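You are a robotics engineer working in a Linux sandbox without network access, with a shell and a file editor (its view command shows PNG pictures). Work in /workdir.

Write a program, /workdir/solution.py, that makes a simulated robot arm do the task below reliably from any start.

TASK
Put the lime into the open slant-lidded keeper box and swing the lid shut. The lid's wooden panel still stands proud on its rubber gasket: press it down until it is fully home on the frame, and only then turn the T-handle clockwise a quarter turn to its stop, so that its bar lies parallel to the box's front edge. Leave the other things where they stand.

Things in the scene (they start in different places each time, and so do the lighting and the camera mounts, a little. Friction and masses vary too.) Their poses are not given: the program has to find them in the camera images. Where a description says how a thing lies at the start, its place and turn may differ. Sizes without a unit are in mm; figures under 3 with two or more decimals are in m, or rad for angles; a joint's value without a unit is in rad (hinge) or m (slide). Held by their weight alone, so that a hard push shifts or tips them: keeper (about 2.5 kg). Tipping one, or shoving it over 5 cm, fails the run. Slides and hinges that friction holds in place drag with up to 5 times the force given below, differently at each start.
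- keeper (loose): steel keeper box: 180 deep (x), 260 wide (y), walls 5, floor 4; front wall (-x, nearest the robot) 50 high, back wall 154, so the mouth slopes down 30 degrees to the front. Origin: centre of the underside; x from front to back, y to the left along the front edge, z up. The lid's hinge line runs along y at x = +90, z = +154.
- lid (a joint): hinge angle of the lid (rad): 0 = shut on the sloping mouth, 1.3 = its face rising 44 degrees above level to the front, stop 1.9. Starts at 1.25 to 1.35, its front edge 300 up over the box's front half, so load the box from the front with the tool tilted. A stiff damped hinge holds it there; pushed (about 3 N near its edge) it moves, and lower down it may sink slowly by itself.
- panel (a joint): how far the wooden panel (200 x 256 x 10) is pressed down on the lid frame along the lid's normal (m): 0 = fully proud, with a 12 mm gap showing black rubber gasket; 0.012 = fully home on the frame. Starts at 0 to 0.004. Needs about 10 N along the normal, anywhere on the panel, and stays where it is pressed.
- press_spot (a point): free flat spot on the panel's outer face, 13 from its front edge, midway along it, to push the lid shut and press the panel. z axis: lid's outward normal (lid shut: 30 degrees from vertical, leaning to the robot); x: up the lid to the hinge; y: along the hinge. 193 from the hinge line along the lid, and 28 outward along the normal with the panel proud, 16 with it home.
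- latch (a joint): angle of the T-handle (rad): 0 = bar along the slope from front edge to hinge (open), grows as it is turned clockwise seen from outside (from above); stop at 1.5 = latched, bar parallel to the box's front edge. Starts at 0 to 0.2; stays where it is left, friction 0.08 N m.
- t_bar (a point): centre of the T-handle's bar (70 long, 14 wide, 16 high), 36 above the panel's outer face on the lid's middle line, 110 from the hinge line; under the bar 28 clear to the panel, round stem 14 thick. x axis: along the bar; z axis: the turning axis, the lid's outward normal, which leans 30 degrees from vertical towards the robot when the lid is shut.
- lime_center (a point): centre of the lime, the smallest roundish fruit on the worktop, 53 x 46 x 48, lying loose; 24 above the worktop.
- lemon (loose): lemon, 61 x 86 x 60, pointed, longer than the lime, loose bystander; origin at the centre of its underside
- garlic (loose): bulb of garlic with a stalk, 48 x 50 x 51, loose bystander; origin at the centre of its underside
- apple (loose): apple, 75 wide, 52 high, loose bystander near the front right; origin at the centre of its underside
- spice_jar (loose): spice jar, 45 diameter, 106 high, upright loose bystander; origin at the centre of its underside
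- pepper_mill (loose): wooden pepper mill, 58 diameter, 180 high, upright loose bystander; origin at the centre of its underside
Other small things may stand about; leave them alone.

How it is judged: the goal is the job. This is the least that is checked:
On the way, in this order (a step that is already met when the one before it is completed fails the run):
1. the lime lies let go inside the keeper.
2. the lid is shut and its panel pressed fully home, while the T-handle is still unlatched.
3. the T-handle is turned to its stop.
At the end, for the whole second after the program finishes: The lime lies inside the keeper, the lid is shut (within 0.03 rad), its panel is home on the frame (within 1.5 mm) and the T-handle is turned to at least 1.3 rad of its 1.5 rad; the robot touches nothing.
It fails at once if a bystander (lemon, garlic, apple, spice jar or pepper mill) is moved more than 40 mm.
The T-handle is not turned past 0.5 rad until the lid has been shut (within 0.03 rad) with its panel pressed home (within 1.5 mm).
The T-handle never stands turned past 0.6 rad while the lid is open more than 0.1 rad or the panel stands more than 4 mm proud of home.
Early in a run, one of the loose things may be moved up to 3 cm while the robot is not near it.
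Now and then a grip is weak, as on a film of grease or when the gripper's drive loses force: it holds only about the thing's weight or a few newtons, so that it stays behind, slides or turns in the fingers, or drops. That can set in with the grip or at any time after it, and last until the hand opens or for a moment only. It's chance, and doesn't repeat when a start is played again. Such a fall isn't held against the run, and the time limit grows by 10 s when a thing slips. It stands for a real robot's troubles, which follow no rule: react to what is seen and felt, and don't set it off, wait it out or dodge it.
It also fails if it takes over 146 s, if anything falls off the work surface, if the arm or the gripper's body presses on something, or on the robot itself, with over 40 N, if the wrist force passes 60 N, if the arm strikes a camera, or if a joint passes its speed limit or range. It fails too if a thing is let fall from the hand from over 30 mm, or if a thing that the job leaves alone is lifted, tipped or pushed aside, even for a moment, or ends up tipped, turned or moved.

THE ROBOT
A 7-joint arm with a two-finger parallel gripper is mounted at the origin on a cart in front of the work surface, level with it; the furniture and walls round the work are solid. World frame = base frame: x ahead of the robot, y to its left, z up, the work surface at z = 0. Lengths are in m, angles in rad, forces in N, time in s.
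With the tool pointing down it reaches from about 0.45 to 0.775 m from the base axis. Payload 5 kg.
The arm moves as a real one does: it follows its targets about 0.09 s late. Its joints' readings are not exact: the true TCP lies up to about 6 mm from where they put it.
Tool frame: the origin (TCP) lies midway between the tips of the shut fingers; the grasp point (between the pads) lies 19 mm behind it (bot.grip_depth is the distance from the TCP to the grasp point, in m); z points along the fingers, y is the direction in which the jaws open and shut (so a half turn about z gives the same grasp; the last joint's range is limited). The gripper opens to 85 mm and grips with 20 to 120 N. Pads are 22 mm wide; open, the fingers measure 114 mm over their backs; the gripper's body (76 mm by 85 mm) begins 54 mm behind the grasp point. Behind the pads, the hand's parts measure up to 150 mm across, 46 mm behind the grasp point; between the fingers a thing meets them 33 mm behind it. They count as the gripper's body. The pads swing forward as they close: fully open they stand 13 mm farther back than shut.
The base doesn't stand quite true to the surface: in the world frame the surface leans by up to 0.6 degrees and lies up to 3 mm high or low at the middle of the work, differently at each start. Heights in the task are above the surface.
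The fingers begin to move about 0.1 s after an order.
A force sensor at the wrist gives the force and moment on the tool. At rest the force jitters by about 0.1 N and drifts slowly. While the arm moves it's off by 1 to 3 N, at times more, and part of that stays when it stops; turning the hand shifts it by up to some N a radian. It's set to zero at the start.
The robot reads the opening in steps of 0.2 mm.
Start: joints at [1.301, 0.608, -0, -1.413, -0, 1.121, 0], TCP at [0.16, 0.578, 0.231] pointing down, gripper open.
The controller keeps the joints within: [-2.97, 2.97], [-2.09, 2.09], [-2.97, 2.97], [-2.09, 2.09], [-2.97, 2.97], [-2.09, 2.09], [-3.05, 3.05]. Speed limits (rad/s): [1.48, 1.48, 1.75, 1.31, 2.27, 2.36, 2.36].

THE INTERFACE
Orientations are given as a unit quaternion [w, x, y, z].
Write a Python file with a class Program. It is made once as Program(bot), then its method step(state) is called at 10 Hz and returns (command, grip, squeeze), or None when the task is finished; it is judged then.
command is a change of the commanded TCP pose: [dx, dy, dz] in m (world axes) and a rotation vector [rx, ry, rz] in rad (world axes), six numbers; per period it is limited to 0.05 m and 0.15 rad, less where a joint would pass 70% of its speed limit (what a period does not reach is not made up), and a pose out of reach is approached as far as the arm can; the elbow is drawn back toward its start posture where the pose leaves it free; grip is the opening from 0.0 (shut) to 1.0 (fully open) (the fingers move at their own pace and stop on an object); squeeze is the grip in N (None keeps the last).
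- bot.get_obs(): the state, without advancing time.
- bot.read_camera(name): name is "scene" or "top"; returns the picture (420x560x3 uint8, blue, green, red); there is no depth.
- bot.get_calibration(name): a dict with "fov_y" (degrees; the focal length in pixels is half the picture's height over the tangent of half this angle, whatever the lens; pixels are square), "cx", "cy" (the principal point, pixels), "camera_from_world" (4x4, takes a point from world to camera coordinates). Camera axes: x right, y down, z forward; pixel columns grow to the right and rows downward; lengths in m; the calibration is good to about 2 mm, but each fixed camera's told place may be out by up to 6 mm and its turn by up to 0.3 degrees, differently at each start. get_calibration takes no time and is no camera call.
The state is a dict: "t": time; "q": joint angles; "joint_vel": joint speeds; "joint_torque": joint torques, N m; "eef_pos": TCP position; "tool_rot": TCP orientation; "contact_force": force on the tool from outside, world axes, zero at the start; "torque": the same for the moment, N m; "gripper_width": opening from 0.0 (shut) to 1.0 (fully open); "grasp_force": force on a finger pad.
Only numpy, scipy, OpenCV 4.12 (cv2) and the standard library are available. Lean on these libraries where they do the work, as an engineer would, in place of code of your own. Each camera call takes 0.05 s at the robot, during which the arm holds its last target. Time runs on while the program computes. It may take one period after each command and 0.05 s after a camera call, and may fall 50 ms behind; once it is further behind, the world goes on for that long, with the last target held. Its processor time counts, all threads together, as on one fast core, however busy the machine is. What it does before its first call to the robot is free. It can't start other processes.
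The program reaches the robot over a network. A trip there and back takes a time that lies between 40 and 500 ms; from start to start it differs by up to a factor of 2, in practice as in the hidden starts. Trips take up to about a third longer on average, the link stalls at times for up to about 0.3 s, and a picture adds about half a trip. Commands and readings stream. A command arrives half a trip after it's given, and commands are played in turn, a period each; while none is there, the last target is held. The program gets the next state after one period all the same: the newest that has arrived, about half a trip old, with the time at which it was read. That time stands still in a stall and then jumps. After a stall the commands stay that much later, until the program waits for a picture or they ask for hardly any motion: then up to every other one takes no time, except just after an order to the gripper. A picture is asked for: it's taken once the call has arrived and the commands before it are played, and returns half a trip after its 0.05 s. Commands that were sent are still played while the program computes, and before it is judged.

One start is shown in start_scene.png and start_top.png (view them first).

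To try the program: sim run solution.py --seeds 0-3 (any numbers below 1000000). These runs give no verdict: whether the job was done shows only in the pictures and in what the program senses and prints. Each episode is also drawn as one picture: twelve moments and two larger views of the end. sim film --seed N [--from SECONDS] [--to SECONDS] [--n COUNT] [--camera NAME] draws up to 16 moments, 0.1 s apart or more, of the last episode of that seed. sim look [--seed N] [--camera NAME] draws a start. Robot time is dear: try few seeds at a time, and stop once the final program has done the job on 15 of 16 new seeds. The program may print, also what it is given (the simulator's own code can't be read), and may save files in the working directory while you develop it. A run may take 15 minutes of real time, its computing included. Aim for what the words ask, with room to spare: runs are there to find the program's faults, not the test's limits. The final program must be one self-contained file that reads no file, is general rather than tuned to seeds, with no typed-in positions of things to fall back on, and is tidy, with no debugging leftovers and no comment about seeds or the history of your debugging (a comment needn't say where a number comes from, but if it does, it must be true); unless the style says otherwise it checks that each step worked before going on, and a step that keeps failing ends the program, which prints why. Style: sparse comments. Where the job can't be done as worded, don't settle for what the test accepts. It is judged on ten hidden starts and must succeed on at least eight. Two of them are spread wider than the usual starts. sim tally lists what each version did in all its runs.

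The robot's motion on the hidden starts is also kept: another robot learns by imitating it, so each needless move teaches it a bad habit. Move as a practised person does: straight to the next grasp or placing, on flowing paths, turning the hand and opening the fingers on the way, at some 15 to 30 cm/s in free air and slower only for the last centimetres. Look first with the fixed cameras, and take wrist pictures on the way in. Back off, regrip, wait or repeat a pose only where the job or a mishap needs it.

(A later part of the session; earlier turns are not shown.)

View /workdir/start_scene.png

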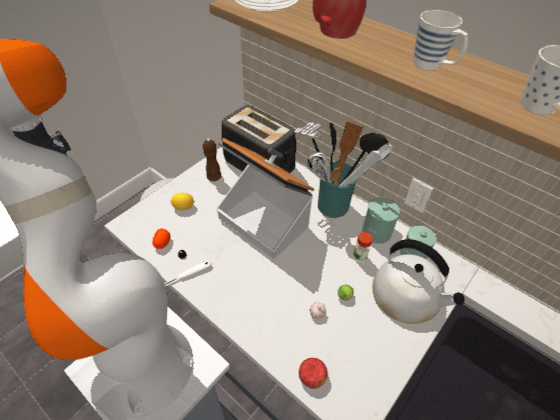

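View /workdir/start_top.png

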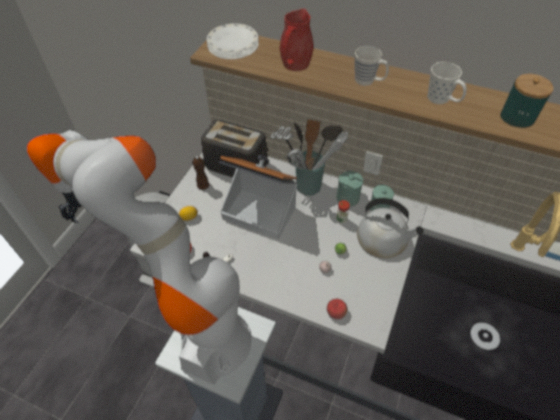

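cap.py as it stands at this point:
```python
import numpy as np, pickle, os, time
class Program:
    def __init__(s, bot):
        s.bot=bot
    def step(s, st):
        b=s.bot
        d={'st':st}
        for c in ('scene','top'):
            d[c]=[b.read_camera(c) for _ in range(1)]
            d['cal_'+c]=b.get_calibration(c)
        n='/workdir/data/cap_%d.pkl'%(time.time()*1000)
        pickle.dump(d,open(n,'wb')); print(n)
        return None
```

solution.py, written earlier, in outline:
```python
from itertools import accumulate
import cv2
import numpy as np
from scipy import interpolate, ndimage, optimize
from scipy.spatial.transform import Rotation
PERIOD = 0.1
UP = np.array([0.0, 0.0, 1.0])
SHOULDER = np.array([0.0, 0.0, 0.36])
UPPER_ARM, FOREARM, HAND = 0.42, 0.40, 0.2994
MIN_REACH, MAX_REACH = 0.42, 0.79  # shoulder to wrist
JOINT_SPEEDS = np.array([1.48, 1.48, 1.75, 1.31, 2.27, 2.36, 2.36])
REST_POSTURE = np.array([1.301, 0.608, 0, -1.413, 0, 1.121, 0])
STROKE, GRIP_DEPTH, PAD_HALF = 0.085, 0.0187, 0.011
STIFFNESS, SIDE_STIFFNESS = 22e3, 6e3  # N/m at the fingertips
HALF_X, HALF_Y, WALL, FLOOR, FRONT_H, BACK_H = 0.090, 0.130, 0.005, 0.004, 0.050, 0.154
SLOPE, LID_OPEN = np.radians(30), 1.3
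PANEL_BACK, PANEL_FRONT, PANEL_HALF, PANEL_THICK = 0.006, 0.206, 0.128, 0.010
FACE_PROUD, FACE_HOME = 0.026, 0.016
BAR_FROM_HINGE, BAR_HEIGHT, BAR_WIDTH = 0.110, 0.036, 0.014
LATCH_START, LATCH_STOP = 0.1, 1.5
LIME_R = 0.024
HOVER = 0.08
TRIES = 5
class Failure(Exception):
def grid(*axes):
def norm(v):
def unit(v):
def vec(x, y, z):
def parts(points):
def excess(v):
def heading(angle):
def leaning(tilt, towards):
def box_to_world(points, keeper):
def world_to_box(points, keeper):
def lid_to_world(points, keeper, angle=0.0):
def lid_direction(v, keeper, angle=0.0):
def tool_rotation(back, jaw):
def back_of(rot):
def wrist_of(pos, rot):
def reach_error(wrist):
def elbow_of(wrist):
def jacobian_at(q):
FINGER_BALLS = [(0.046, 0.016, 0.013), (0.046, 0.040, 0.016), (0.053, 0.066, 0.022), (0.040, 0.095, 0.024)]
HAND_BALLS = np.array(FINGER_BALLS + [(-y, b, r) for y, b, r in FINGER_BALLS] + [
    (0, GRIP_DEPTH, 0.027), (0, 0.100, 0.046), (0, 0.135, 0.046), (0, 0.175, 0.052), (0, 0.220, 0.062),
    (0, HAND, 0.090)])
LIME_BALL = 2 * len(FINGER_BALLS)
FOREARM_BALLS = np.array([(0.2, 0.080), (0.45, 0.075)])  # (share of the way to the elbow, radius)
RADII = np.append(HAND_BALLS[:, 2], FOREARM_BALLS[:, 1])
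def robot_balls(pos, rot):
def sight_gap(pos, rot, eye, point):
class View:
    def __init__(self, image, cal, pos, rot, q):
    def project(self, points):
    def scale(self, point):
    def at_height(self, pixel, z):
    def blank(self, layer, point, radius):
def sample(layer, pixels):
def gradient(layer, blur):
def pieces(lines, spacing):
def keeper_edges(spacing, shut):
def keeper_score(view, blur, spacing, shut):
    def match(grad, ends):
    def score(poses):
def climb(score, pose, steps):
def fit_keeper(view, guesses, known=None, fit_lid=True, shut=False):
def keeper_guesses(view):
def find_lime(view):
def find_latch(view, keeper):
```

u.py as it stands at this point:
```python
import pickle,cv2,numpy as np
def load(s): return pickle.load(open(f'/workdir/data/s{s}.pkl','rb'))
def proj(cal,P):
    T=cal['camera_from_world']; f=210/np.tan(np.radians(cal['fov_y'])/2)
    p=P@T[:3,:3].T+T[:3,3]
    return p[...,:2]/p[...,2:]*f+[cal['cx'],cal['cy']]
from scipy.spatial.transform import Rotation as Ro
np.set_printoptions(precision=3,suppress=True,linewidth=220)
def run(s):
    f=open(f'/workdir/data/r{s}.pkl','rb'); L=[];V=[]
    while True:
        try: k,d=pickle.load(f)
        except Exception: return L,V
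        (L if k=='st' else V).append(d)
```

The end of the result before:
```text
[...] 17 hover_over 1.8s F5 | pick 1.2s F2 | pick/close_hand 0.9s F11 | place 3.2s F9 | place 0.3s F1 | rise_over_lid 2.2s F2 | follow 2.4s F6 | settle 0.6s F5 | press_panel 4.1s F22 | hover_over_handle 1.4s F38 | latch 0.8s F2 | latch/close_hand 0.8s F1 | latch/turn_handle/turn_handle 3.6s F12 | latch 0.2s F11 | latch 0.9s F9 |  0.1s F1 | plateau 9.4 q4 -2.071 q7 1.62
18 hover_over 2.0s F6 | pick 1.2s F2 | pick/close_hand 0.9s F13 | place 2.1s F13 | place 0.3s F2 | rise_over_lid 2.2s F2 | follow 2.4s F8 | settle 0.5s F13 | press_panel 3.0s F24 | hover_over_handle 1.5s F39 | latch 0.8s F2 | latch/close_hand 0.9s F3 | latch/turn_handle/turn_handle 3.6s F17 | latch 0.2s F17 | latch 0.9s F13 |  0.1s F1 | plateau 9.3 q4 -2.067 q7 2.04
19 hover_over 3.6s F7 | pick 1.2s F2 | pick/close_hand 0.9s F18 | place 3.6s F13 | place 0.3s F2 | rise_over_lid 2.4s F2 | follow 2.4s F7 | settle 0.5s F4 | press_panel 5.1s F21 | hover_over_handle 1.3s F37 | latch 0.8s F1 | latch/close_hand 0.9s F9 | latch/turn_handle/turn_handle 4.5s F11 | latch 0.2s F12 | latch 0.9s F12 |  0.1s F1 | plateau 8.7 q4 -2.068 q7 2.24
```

```bash
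cd /workdir; python3 - <<'E'
from u import *; from solution import *
def W(v): return View(v['im'],v['cal'],v['pos'],Ro.from_quat(v['rot']),v['q'])
def at(s,t): return min([v for v in run(s)[1] if v['cam']=='scene'],key=lambda v:abs(v['t']-t))
vs=[at(12,15.6),at(14,5.8),at(14,9.8),at(14,14.9),at(12,10.2),at(15,10.2),at(19,9.6),at(16,13)]
ims=[]
for v in vs:
    w=W(v); im=v['im'].copy(); im[cv2.Canny((w.free*255).astype(np.uint8),50,100)>0]=(255,0,0); ims.append(cv2.resize(im[90:340,160:410],(500,500),interpolation=cv2.INTER_CUBIC))
    k=v['keeper']-v['shift']; sh=np.arange(-.032,.033,.008); p,sc=fit_keeper(w,grid(sh,sh,(-.08,0,.08),[0])+k,k,False); print(((p-k)*1e3).round(),sc)
cv2.imwrite('a.png',np.vstack([np.hstack(ims[:4]),np.hstack(ims[4:])]))
for s,t in ((12,15.6),(14,14.9),(0,16.5)):
    w=W(at(s,t)); u=w.project(run(s)[0][-1]['lime']).round().astype(int); print(w.hsv[u[1]-6:u[1]+7:2,u[0]].tolist())
E
```

View /workdir/a.png

View /workdir/pics/film_52_16.png

```text
[-0. -0. -3.  0.] 0.4863849279073998
[-15.   7.  26.   0.] 0.07202666533428138
[-21.   2. -19.   0.] 0.15636367131813972
[-13.   6.   4.   0.] 0.44885239528159354
[ 0. -1. 13.  0.] 0.28819822883424284
[-1. -2. 13.  0.] 0.2416526736388811
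[ 1.  0. 16.  0.] 0.28164952339800853
[  1.   1. -13.   0.] 0.21018072847009076
[[45, 16, 130], [41, 82, 115], [41, 89, 121], [41, 89, 115], [43, 89, 106], [42, 89, 92], [38, 82, 81]]
[[42, 83, 83], [45, 90, 93], [42, 98, 102], [42, 107, 107], [41, 103, 104], [43, 99, 93], [44, 93, 96]]
[[42, 36, 106], [41, 98, 101], [43, 101, 109], [44, 103, 116], [44, 120, 142], [44, 101, 111], [45, 92, 103]]
```

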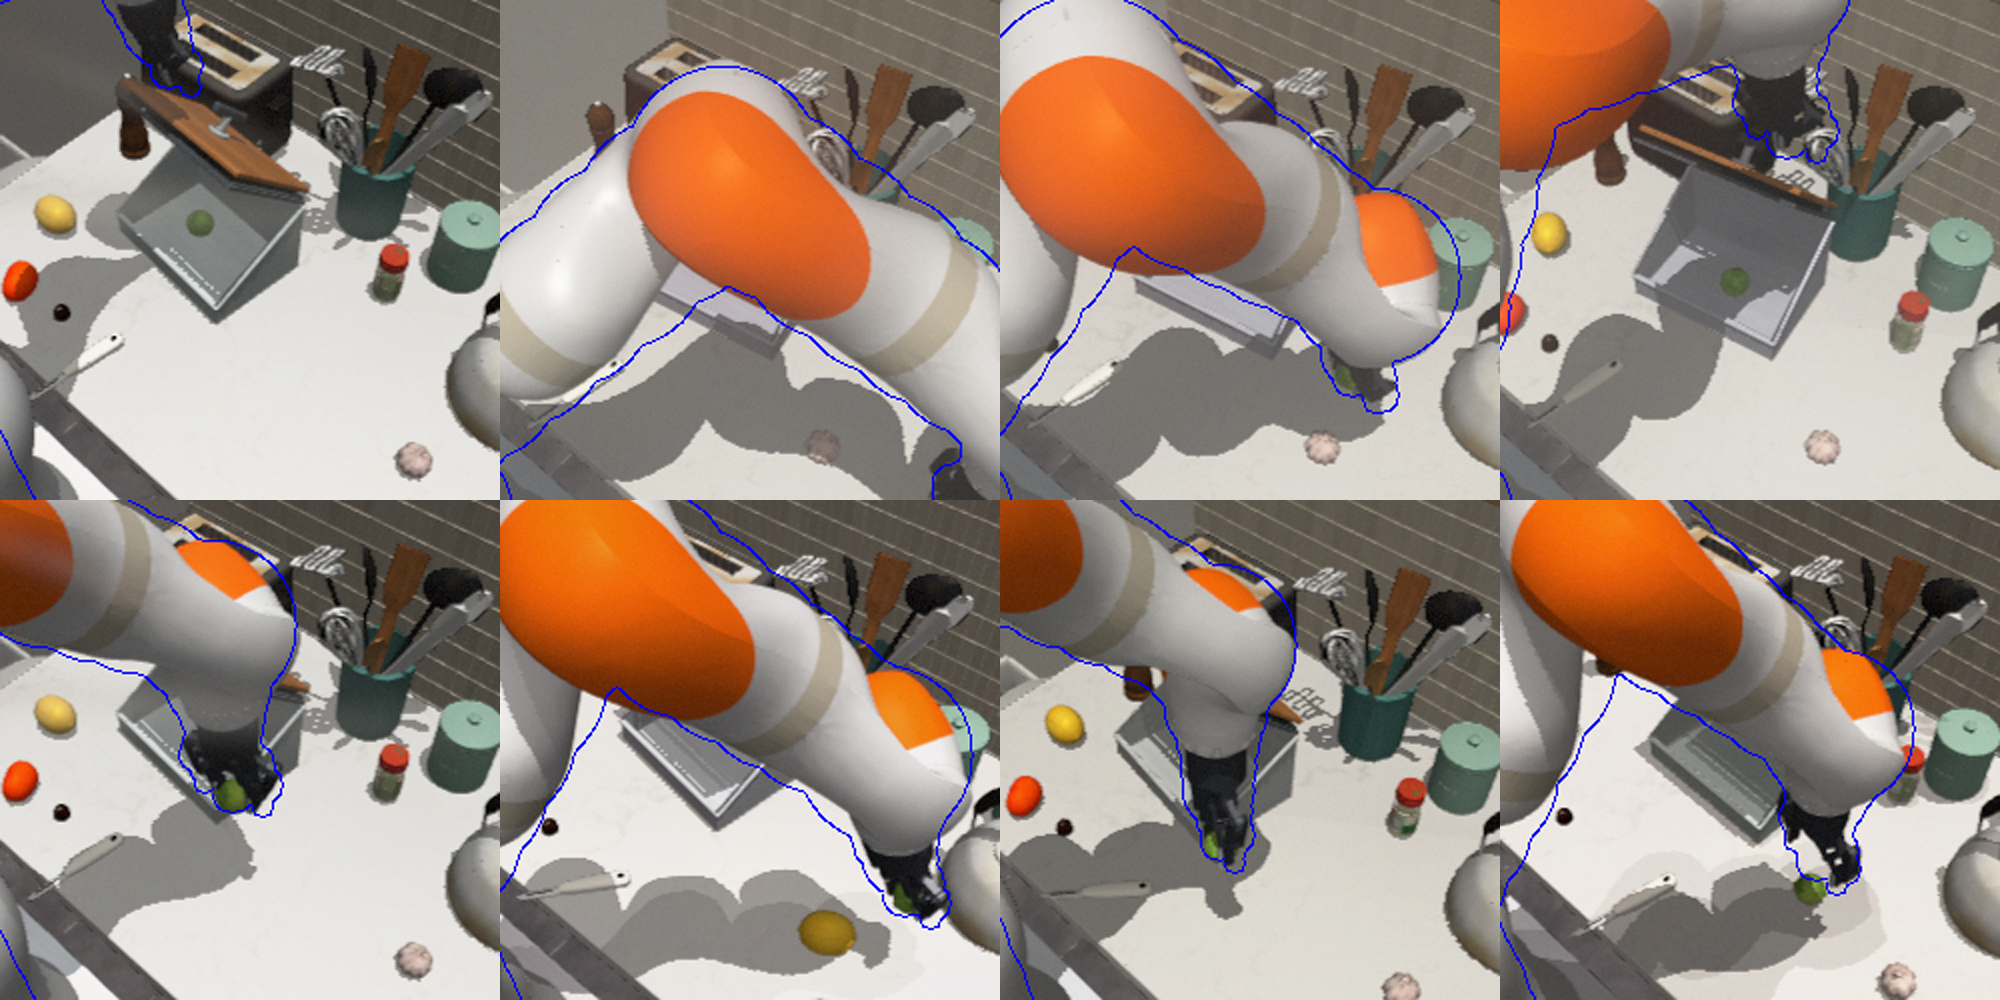

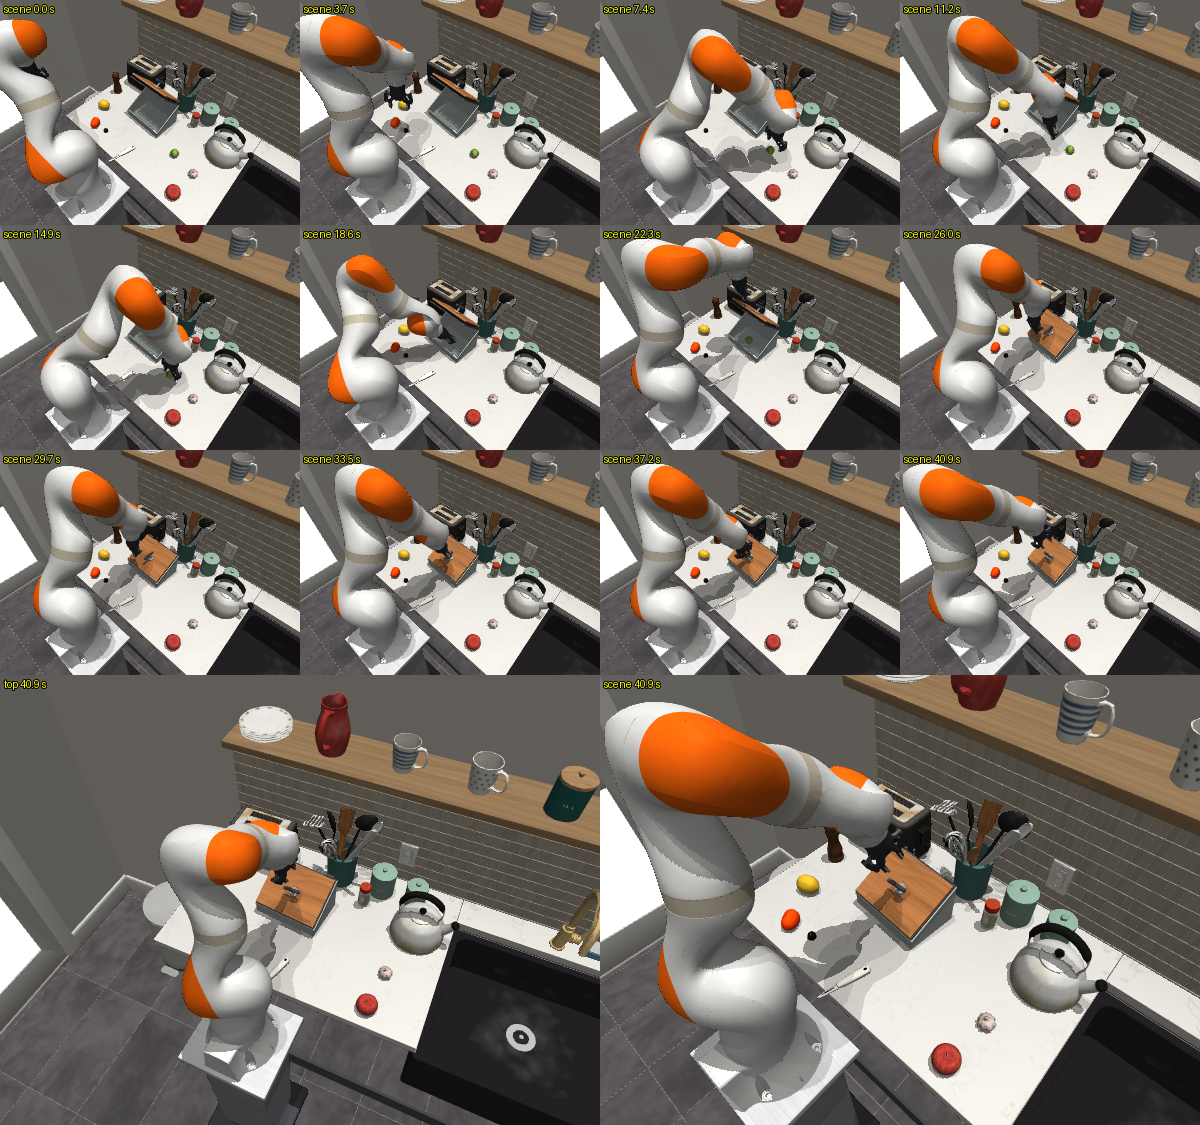

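```bash
cd /workdir; sim run cap.py --seeds 20-55 > o.txt; python3 - <<'E'
import re,os
t=open('o.txt').read()
for s,n in zip(re.findall(r'seed (\d+):',t),re.findall(r'/workdir/data/\S+',t)): os.rename(n,f'data/s{s}.pkl')
E
cat > t7.py <<'E'
from u import *; from solution import *
def blobs(w,S):
    n,lab,st,c=cv2.connectedComponentsWithStats(cv2.inRange(w.hsv,(30,S,35),(55,255,255))); o=[]
    for i in range(1,n):
        p=w.at_height(c[i],LIME_R); sh=st[i,4]/(np.pi*(LIME_R*w.scale(p))**2)
        if sh>.15 and norm(p)<.9:
            px=w.image[lab==i].astype(float); o.append((round(float(sh),2),int(np.median(w.hsv[lab==i][:,1])),int(np.median(w.hsv[lab==i][:,0])),p[:2].round(2).tolist()))
    return sorted(o)[::-1]
for s in [*range(16),*range(20,56)]:
    d=load(s); st=d['st']; ws=[View(d[c][0],d['cal_'+c],st['eef_pos'],Ro.from_quat(st['tool_rot'],scalar_first=True),st['q']) for c in ('scene','top')]
    g=keeper_guesses(ws[0]); k,sc=fit_keeper(ws[0],g) if len(g) else (np.zeros(4),0)
    uv=ws[0].project(lid_to_world(grid([PANEL_FRONT],np.linspace(-.11,.11,5),[.021]),k,k[3]))[None]
    print(s,len(g),k.round(2),'%.2f'%sc,sample(ws[0].hsv,uv)[0].min(0),sample(ws[0].hsv,uv)[0].max(0)[:2],blobs(ws[0],65),blobs(ws[1],65))
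E
python3 t7.py
```

```text
0 220 [ 0.57  0.05 -0.2   1.35] 0.42 [ 13 140 164] [ 14 144] [(0.95, 115, 42, [0.46, -0.4])] [(0.87, 157, 42, [0.46, -0.4]), (0.17, 83, 53, [0.65, -0.24])]
1 154 [0.56 0.12 0.18 1.33] 0.54 [ 12 163 170] [ 13 167] [(0.94, 156, 40, [0.43, -0.15]), (0.19, 94, 49, [0.68, -0.18])] [(0.84, 160, 41, [0.43, -0.15])]
2 260 [ 0.55  0.05 -0.18  1.34] 0.52 [ 14 156 196] [ 14 161] [(0.95, 153, 41, [0.43, -0.31])] [(0.84, 158, 42, [0.44, -0.32])]
3 153 [0.54 0.04 0.03 1.35] 0.51 [ 14 152 159] [ 15 156] [(0.91, 148, 39, [0.51, 0.4])] [(0.81, 148, 40, [0.51, 0.39])]
4 235 [ 0.58  0.08 -0.17  1.33] 0.50 [ 13 151 169] [ 13 152] [(0.9, 121, 41, [0.46, -0.17])] [(0.8, 161, 42, [0.46, -0.18])]
5 218 [ 0.58  0.11 -0.1   1.32] 0.56 [ 13 162 153] [ 14 165] [(0.96, 159, 40, [0.42, -0.42])] [(0.79, 164, 41, [0.42, -0.42])]
6 154 [ 0.57  0.06 -0.05  1.36] 0.46 [ 13 145 177] [ 14 149] [(0.91, 121, 41, [0.54, -0.29])] [(0.68, 115, 43, [0.54, -0.3])]
7 203 [ 0.57  0.12 -0.12  1.33] 0.51 [ 12 150 150] [ 13 155] [(0.9, 135, 41, [0.37, 0.46])] [(0.18, 98, 51, [0.66, -0.2])]
8 156 [0.56 0.12 0.13 1.32] 0.48 [ 12 154 172] [ 13 159] [(0.99, 121, 38, [0.34, -0.4])] [(0.89, 164, 39, [0.33, -0.4])]
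9 97 [0.58 0.05 0.11 1.35] 0.52 [ 13 158 164] [ 14 163] [(0.9, 155, 40, [0.39, -0.19])] [(0.81, 155, 41, [0.4, -0.19])]
10 211 [ 0.59  0.04 -0.14  1.3 ] 0.45 [ 12 147 177] [ 13 150] [(0.93, 125, 40, [0.52, -0.29])] [(0.77, 129, 42, [0.52, -0.29])]
11 251 [ 0.54  0.07 -0.19  1.3 ] 0.45 [ 13 158 128] [ 14 162] [(0.94, 154, 40, [0.32, 0.28]), (0.21, 91, 51, [0.67, -0.18])] [(0.43, 132, 43, [0.32, 0.27]), (0.16, 82, 52, [0.67, -0.18])]
12 275 [ 0.55  0.12 -0.12  1.27] 0.52 [ 12 127 152] [ 13 156] [(0.97, 155, 40, [0.36, -0.32]), (0.24, 68, 37, [0.68, -0.16])] [(0.79, 158, 41, [0.36, -0.32]), (0.17, 68, 39, [0.68, -0.16])]
13 211 [ 0.58  0.12 -0.1   1.33] 0.49 [ 13 156 146] [ 14 159] [(0.93, 153, 40, [0.44, -0.21])] [(0.8, 117, 43, [0.45, -0.21])]
14 95 [0.58 0.06 0.15 1.35] 0.46 [ 13 139 153] [ 14 144] [(1.0, 119, 41, [0.36, -0.44])] [(0.87, 159, 40, [0.36, -0.43])]
15 315 [ 0.57  0.11 -0.19  1.3 ] 0.54 [ 13 158 167] [ 13 160] [(0.95, 158, 41, [0.46, -0.39])] [(0.73, 114, 43, [0.46, -0.39])]
20 209 [0.56 0.07 0.02 1.31] 0.45 [ 12 152 164] [ 13 156] [(1.0, 152, 41, [0.39, -0.36])] [(0.75, 114, 43, [0.39, -0.37])]
21 299 [ 0.59  0.09 -0.17  1.31] 0.52 [ 13 157 149] [ 14 159] [(0.94, 154, 40, [0.35, 0.29])] [(0.72, 108, 43, [0.36, 0.29])]
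22 100 [0.54 0.03 0.07 1.36] 0.50 [ 11 145 162] [ 13 148] [(0.9, 105, 39, [0.41, -0.43])] [(0.85, 157, 41, [0.42, -0.44]), (0.18, 88, 51, [0.68, -0.17])]
23 219 [ 0.57  0.09 -0.16  1.35] 0.46 [ 13 150 169] [ 14 151] [(0.85, 121, 40, [0.46, 0.27])] [(0.8, 151, 41, [0.46, 0.26])]
24 170 [0.55 0.06 0.   1.34] 0.55 [ 14 153 166] [ 14 158] [(0.97, 158, 42, [0.33, -0.29])] [(0.81, 164, 42, [0.33, -0.28])]
25 144 [ 0.55  0.   -0.06  1.33] 0.43 [ 13 156 130] [ 15 158] [(1.0, 155, 40, [0.31, -0.35]), (0.23, 101, 48, [0.66, -0.22])] [(0.78, 116, 42, [0.3, -0.34])]
26 128 [0.55 0.04 0.08 1.32] 0.53 [ 14 155 161] [ 15 158] [(0.86, 155, 42, [0.4, 0.27])] [(0.75, 136, 44, [0.4, 0.27])]
27 252 [ 0.57  0.05 -0.07  1.26] 0.52 [ 12 157 168] [ 13 160] [(0.93, 154, 40, [0.47, -0.27])] [(0.82, 157, 42, [0.47, -0.27])]
28 332 [ 0.58  0.12 -0.19  1.28] 0.45 [ 13 141 146] [ 13 147] [(0.89, 120, 42, [0.56, 0.4])] [(0.84, 148, 43, [0.57, 0.4])]
29 256 [ 0.55  0.07 -0.09  1.32] 0.52 [ 13 157 177] [ 14 159] [(0.9, 155, 40, [0.5, 0.3])] [(0.79, 158, 42, [0.48, 0.3])]
30 262 [0.55 0.06 0.05 1.3 ] 0.51 [ 12 154 174] [ 13 157] [(0.9, 149, 40, [0.51, -0.13])] [(0.77, 139, 41, [0.49, -0.13])]
31 150 [ 0.58  0.02 -0.    1.32] 0.45 [ 12 143 133] [ 13 152] [(0.81, 112, 40, [0.38, 0.33])] [(0.15, 89, 44, [0.41, 0.33])]
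32 201 [ 0.54  0.08 -0.07  1.34] 0.56 [ 13 157 161] [ 14 158] [(0.91, 155, 41, [0.52, -0.32])] [(0.77, 157, 43, [0.53, -0.31])]
33 222 [ 0.56  0.07 -0.09  1.33] 0.51 [ 13 145 150] [ 14 150] [(0.84, 127, 41, [0.46, 0.41])] [(0.77, 151, 42, [0.46, 0.42])]
34 181 [0.53 0.11 0.07 1.33] 0.48 [ 12 150 178] [ 13 153] [(0.93, 111, 38, [0.45, -0.44])] [(0.76, 110, 41, [0.45, -0.44])]
35 161 [0.56 0.06 0.18 1.3 ] 0.49 [ 13 160 208] [ 13 163] [(0.92, 158, 40, [0.41, -0.24])] [(0.76, 112, 43, [0.41, -0.23])]
36 191 [ 0.55  0.06 -0.05  1.34] 0.49 [ 13 162 173] [ 13 166] [(0.93, 158, 39, [0.38, 0.29]), (0.28, 98, 49, [0.67, -0.22])] [(0.77, 133, 42, [0.36, 0.29])]
37 221 [0.57 0.08 0.1  1.29] 0.48 [ 14 141 168] [ 15 145] [(0.83, 105, 41, [0.5, -0.27])] [(0.8, 159, 41, [0.51, -0.26])]
38 188 [0.56 0.03 0.07 1.3 ] 0.54 [ 12 157 194] [ 13 161] [(0.9, 156, 40, [0.44, -0.29]), (0.24, 69, 35, [0.68, -0.19])] [(0.73, 122, 43, [0.45, -0.28])]
39 200 [ 0.57  0.07 -0.09  1.35] 0.46 [ 12 146 176] [ 13 152] [(0.91, 118, 41, [0.36, -0.31])] [(0.8, 160, 42, [0.36, -0.31])]
40 286 [ 0.58  0.11 -0.17  1.31] 0.51 [ 12 156 170] [ 12 160] [(0.95, 155, 41, [0.48, -0.35])] [(0.74, 127, 43, [0.46, -0.37])]
41 194 [0.59 0.1  0.14 1.26] 0.46 [ 11 133 143] [ 12 140] [(0.95, 156, 40, [0.39, 0.3])] [(0.81, 146, 42, [0.38, 0.3])]
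42 190 [0.58 0.06 0.08 1.3 ] 0.50 [ 13 155 143] [ 14 160] [(0.91, 155, 41, [0.43, -0.24])] [(0.7, 108, 44, [0.43, -0.24])]
43 110 [0.58 0.03 0.14 1.31] 0.50 [ 12 152 188] [ 13 160] [(0.86, 111, 39, [0.43, -0.15])] [(0.84, 160, 40, [0.42, -0.15])]
44 161 [0.55 0.04 0.19 1.29] 0.46 [ 13 155 121] [ 14 156] [(0.88, 155, 40, [0.56, 0.33])] [(0.84, 149, 41, [0.56, 0.33])]
45 157 [0.56 0.08 0.12 1.34] 0.44 [ 12 151 147] [ 13 154] [(0.95, 152, 40, [0.52, -0.16]), (0.15, 92, 50, [0.65, -0.17])] [(0.88, 153, 42, [0.53, -0.18])]
46 90 [0.57 0.02 0.06 1.37] 0.53 [ 14 148 158] [ 14 152] [(0.88, 112, 40, [0.44, -0.26])] [(0.82, 162, 41, [0.45, -0.26]), (0.15, 84, 51, [0.69, -0.25])]
47 223 [ 0.57  0.1  -0.16  1.35] 0.51 [ 12 148 189] [ 13 149] [(0.9, 129, 41, [0.54, -0.13])] [(0.78, 155, 41, [0.55, -0.12])]
48 199 [0.55 0.07 0.09 1.29] 0.48 [ 12 149 161] [ 12 158] [(0.91, 155, 39, [0.44, -0.28])] [(0.81, 158, 39, [0.45, -0.28])]
49 231 [0.55 0.09 0.05 1.35] 0.52 [ 13 150 191] [ 14 154] [(0.96, 128, 42, [0.48, -0.42])] [(0.8, 131, 44, [0.48, -0.43])]
50 103 [0.58 0.11 0.19 1.33] 0.42 [ 13 137 160] [ 14 146] [(0.83, 105, 41, [0.52, 0.44])] [(0.77, 152, 41, [0.51, 0.43])]
51 172 [ 0.58  0.05 -0.11  1.35] 0.48 [ 11 157 166] [ 12 160] [(0.84, 133, 39, [0.53, 0.37])] [(0.78, 156, 41, [0.53, 0.37])]
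52 272 [ 0.57  0.08 -0.2   1.29] 0.43 [ 14 157 187] [ 14 161] [(0.95, 156, 40, [0.4, -0.18]), (0.27, 97, 50, [0.68, -0.2])] [(0.86, 154, 42, [0.4, -0.19]), (0.25, 81, 52, [0.68, -0.21])]
53 186 [0.54 0.1  0.18 1.38] 0.53 [ 12 159 172] [ 13 162] [(0.94, 154, 40, [0.42, -0.22])] [(0.82, 158, 42, [0.41, -0.23])]
54 250 [0.55 0.07 0.03 1.27] 0.54 [ 12 157 166] [ 13 162] [(0.91, 157, 41, [0.46, -0.2])] [(0.69, 105, 43, [0.47, -0.19])]
55 171 [ 0.57  0.12 -0.09  1.36] 0.43 [ 12 144 153] [ 12 150] [(0.81, 121, 39, [0.46, 0.44])] [(0.65, 149, 42, [0.47, 0.44])]
```

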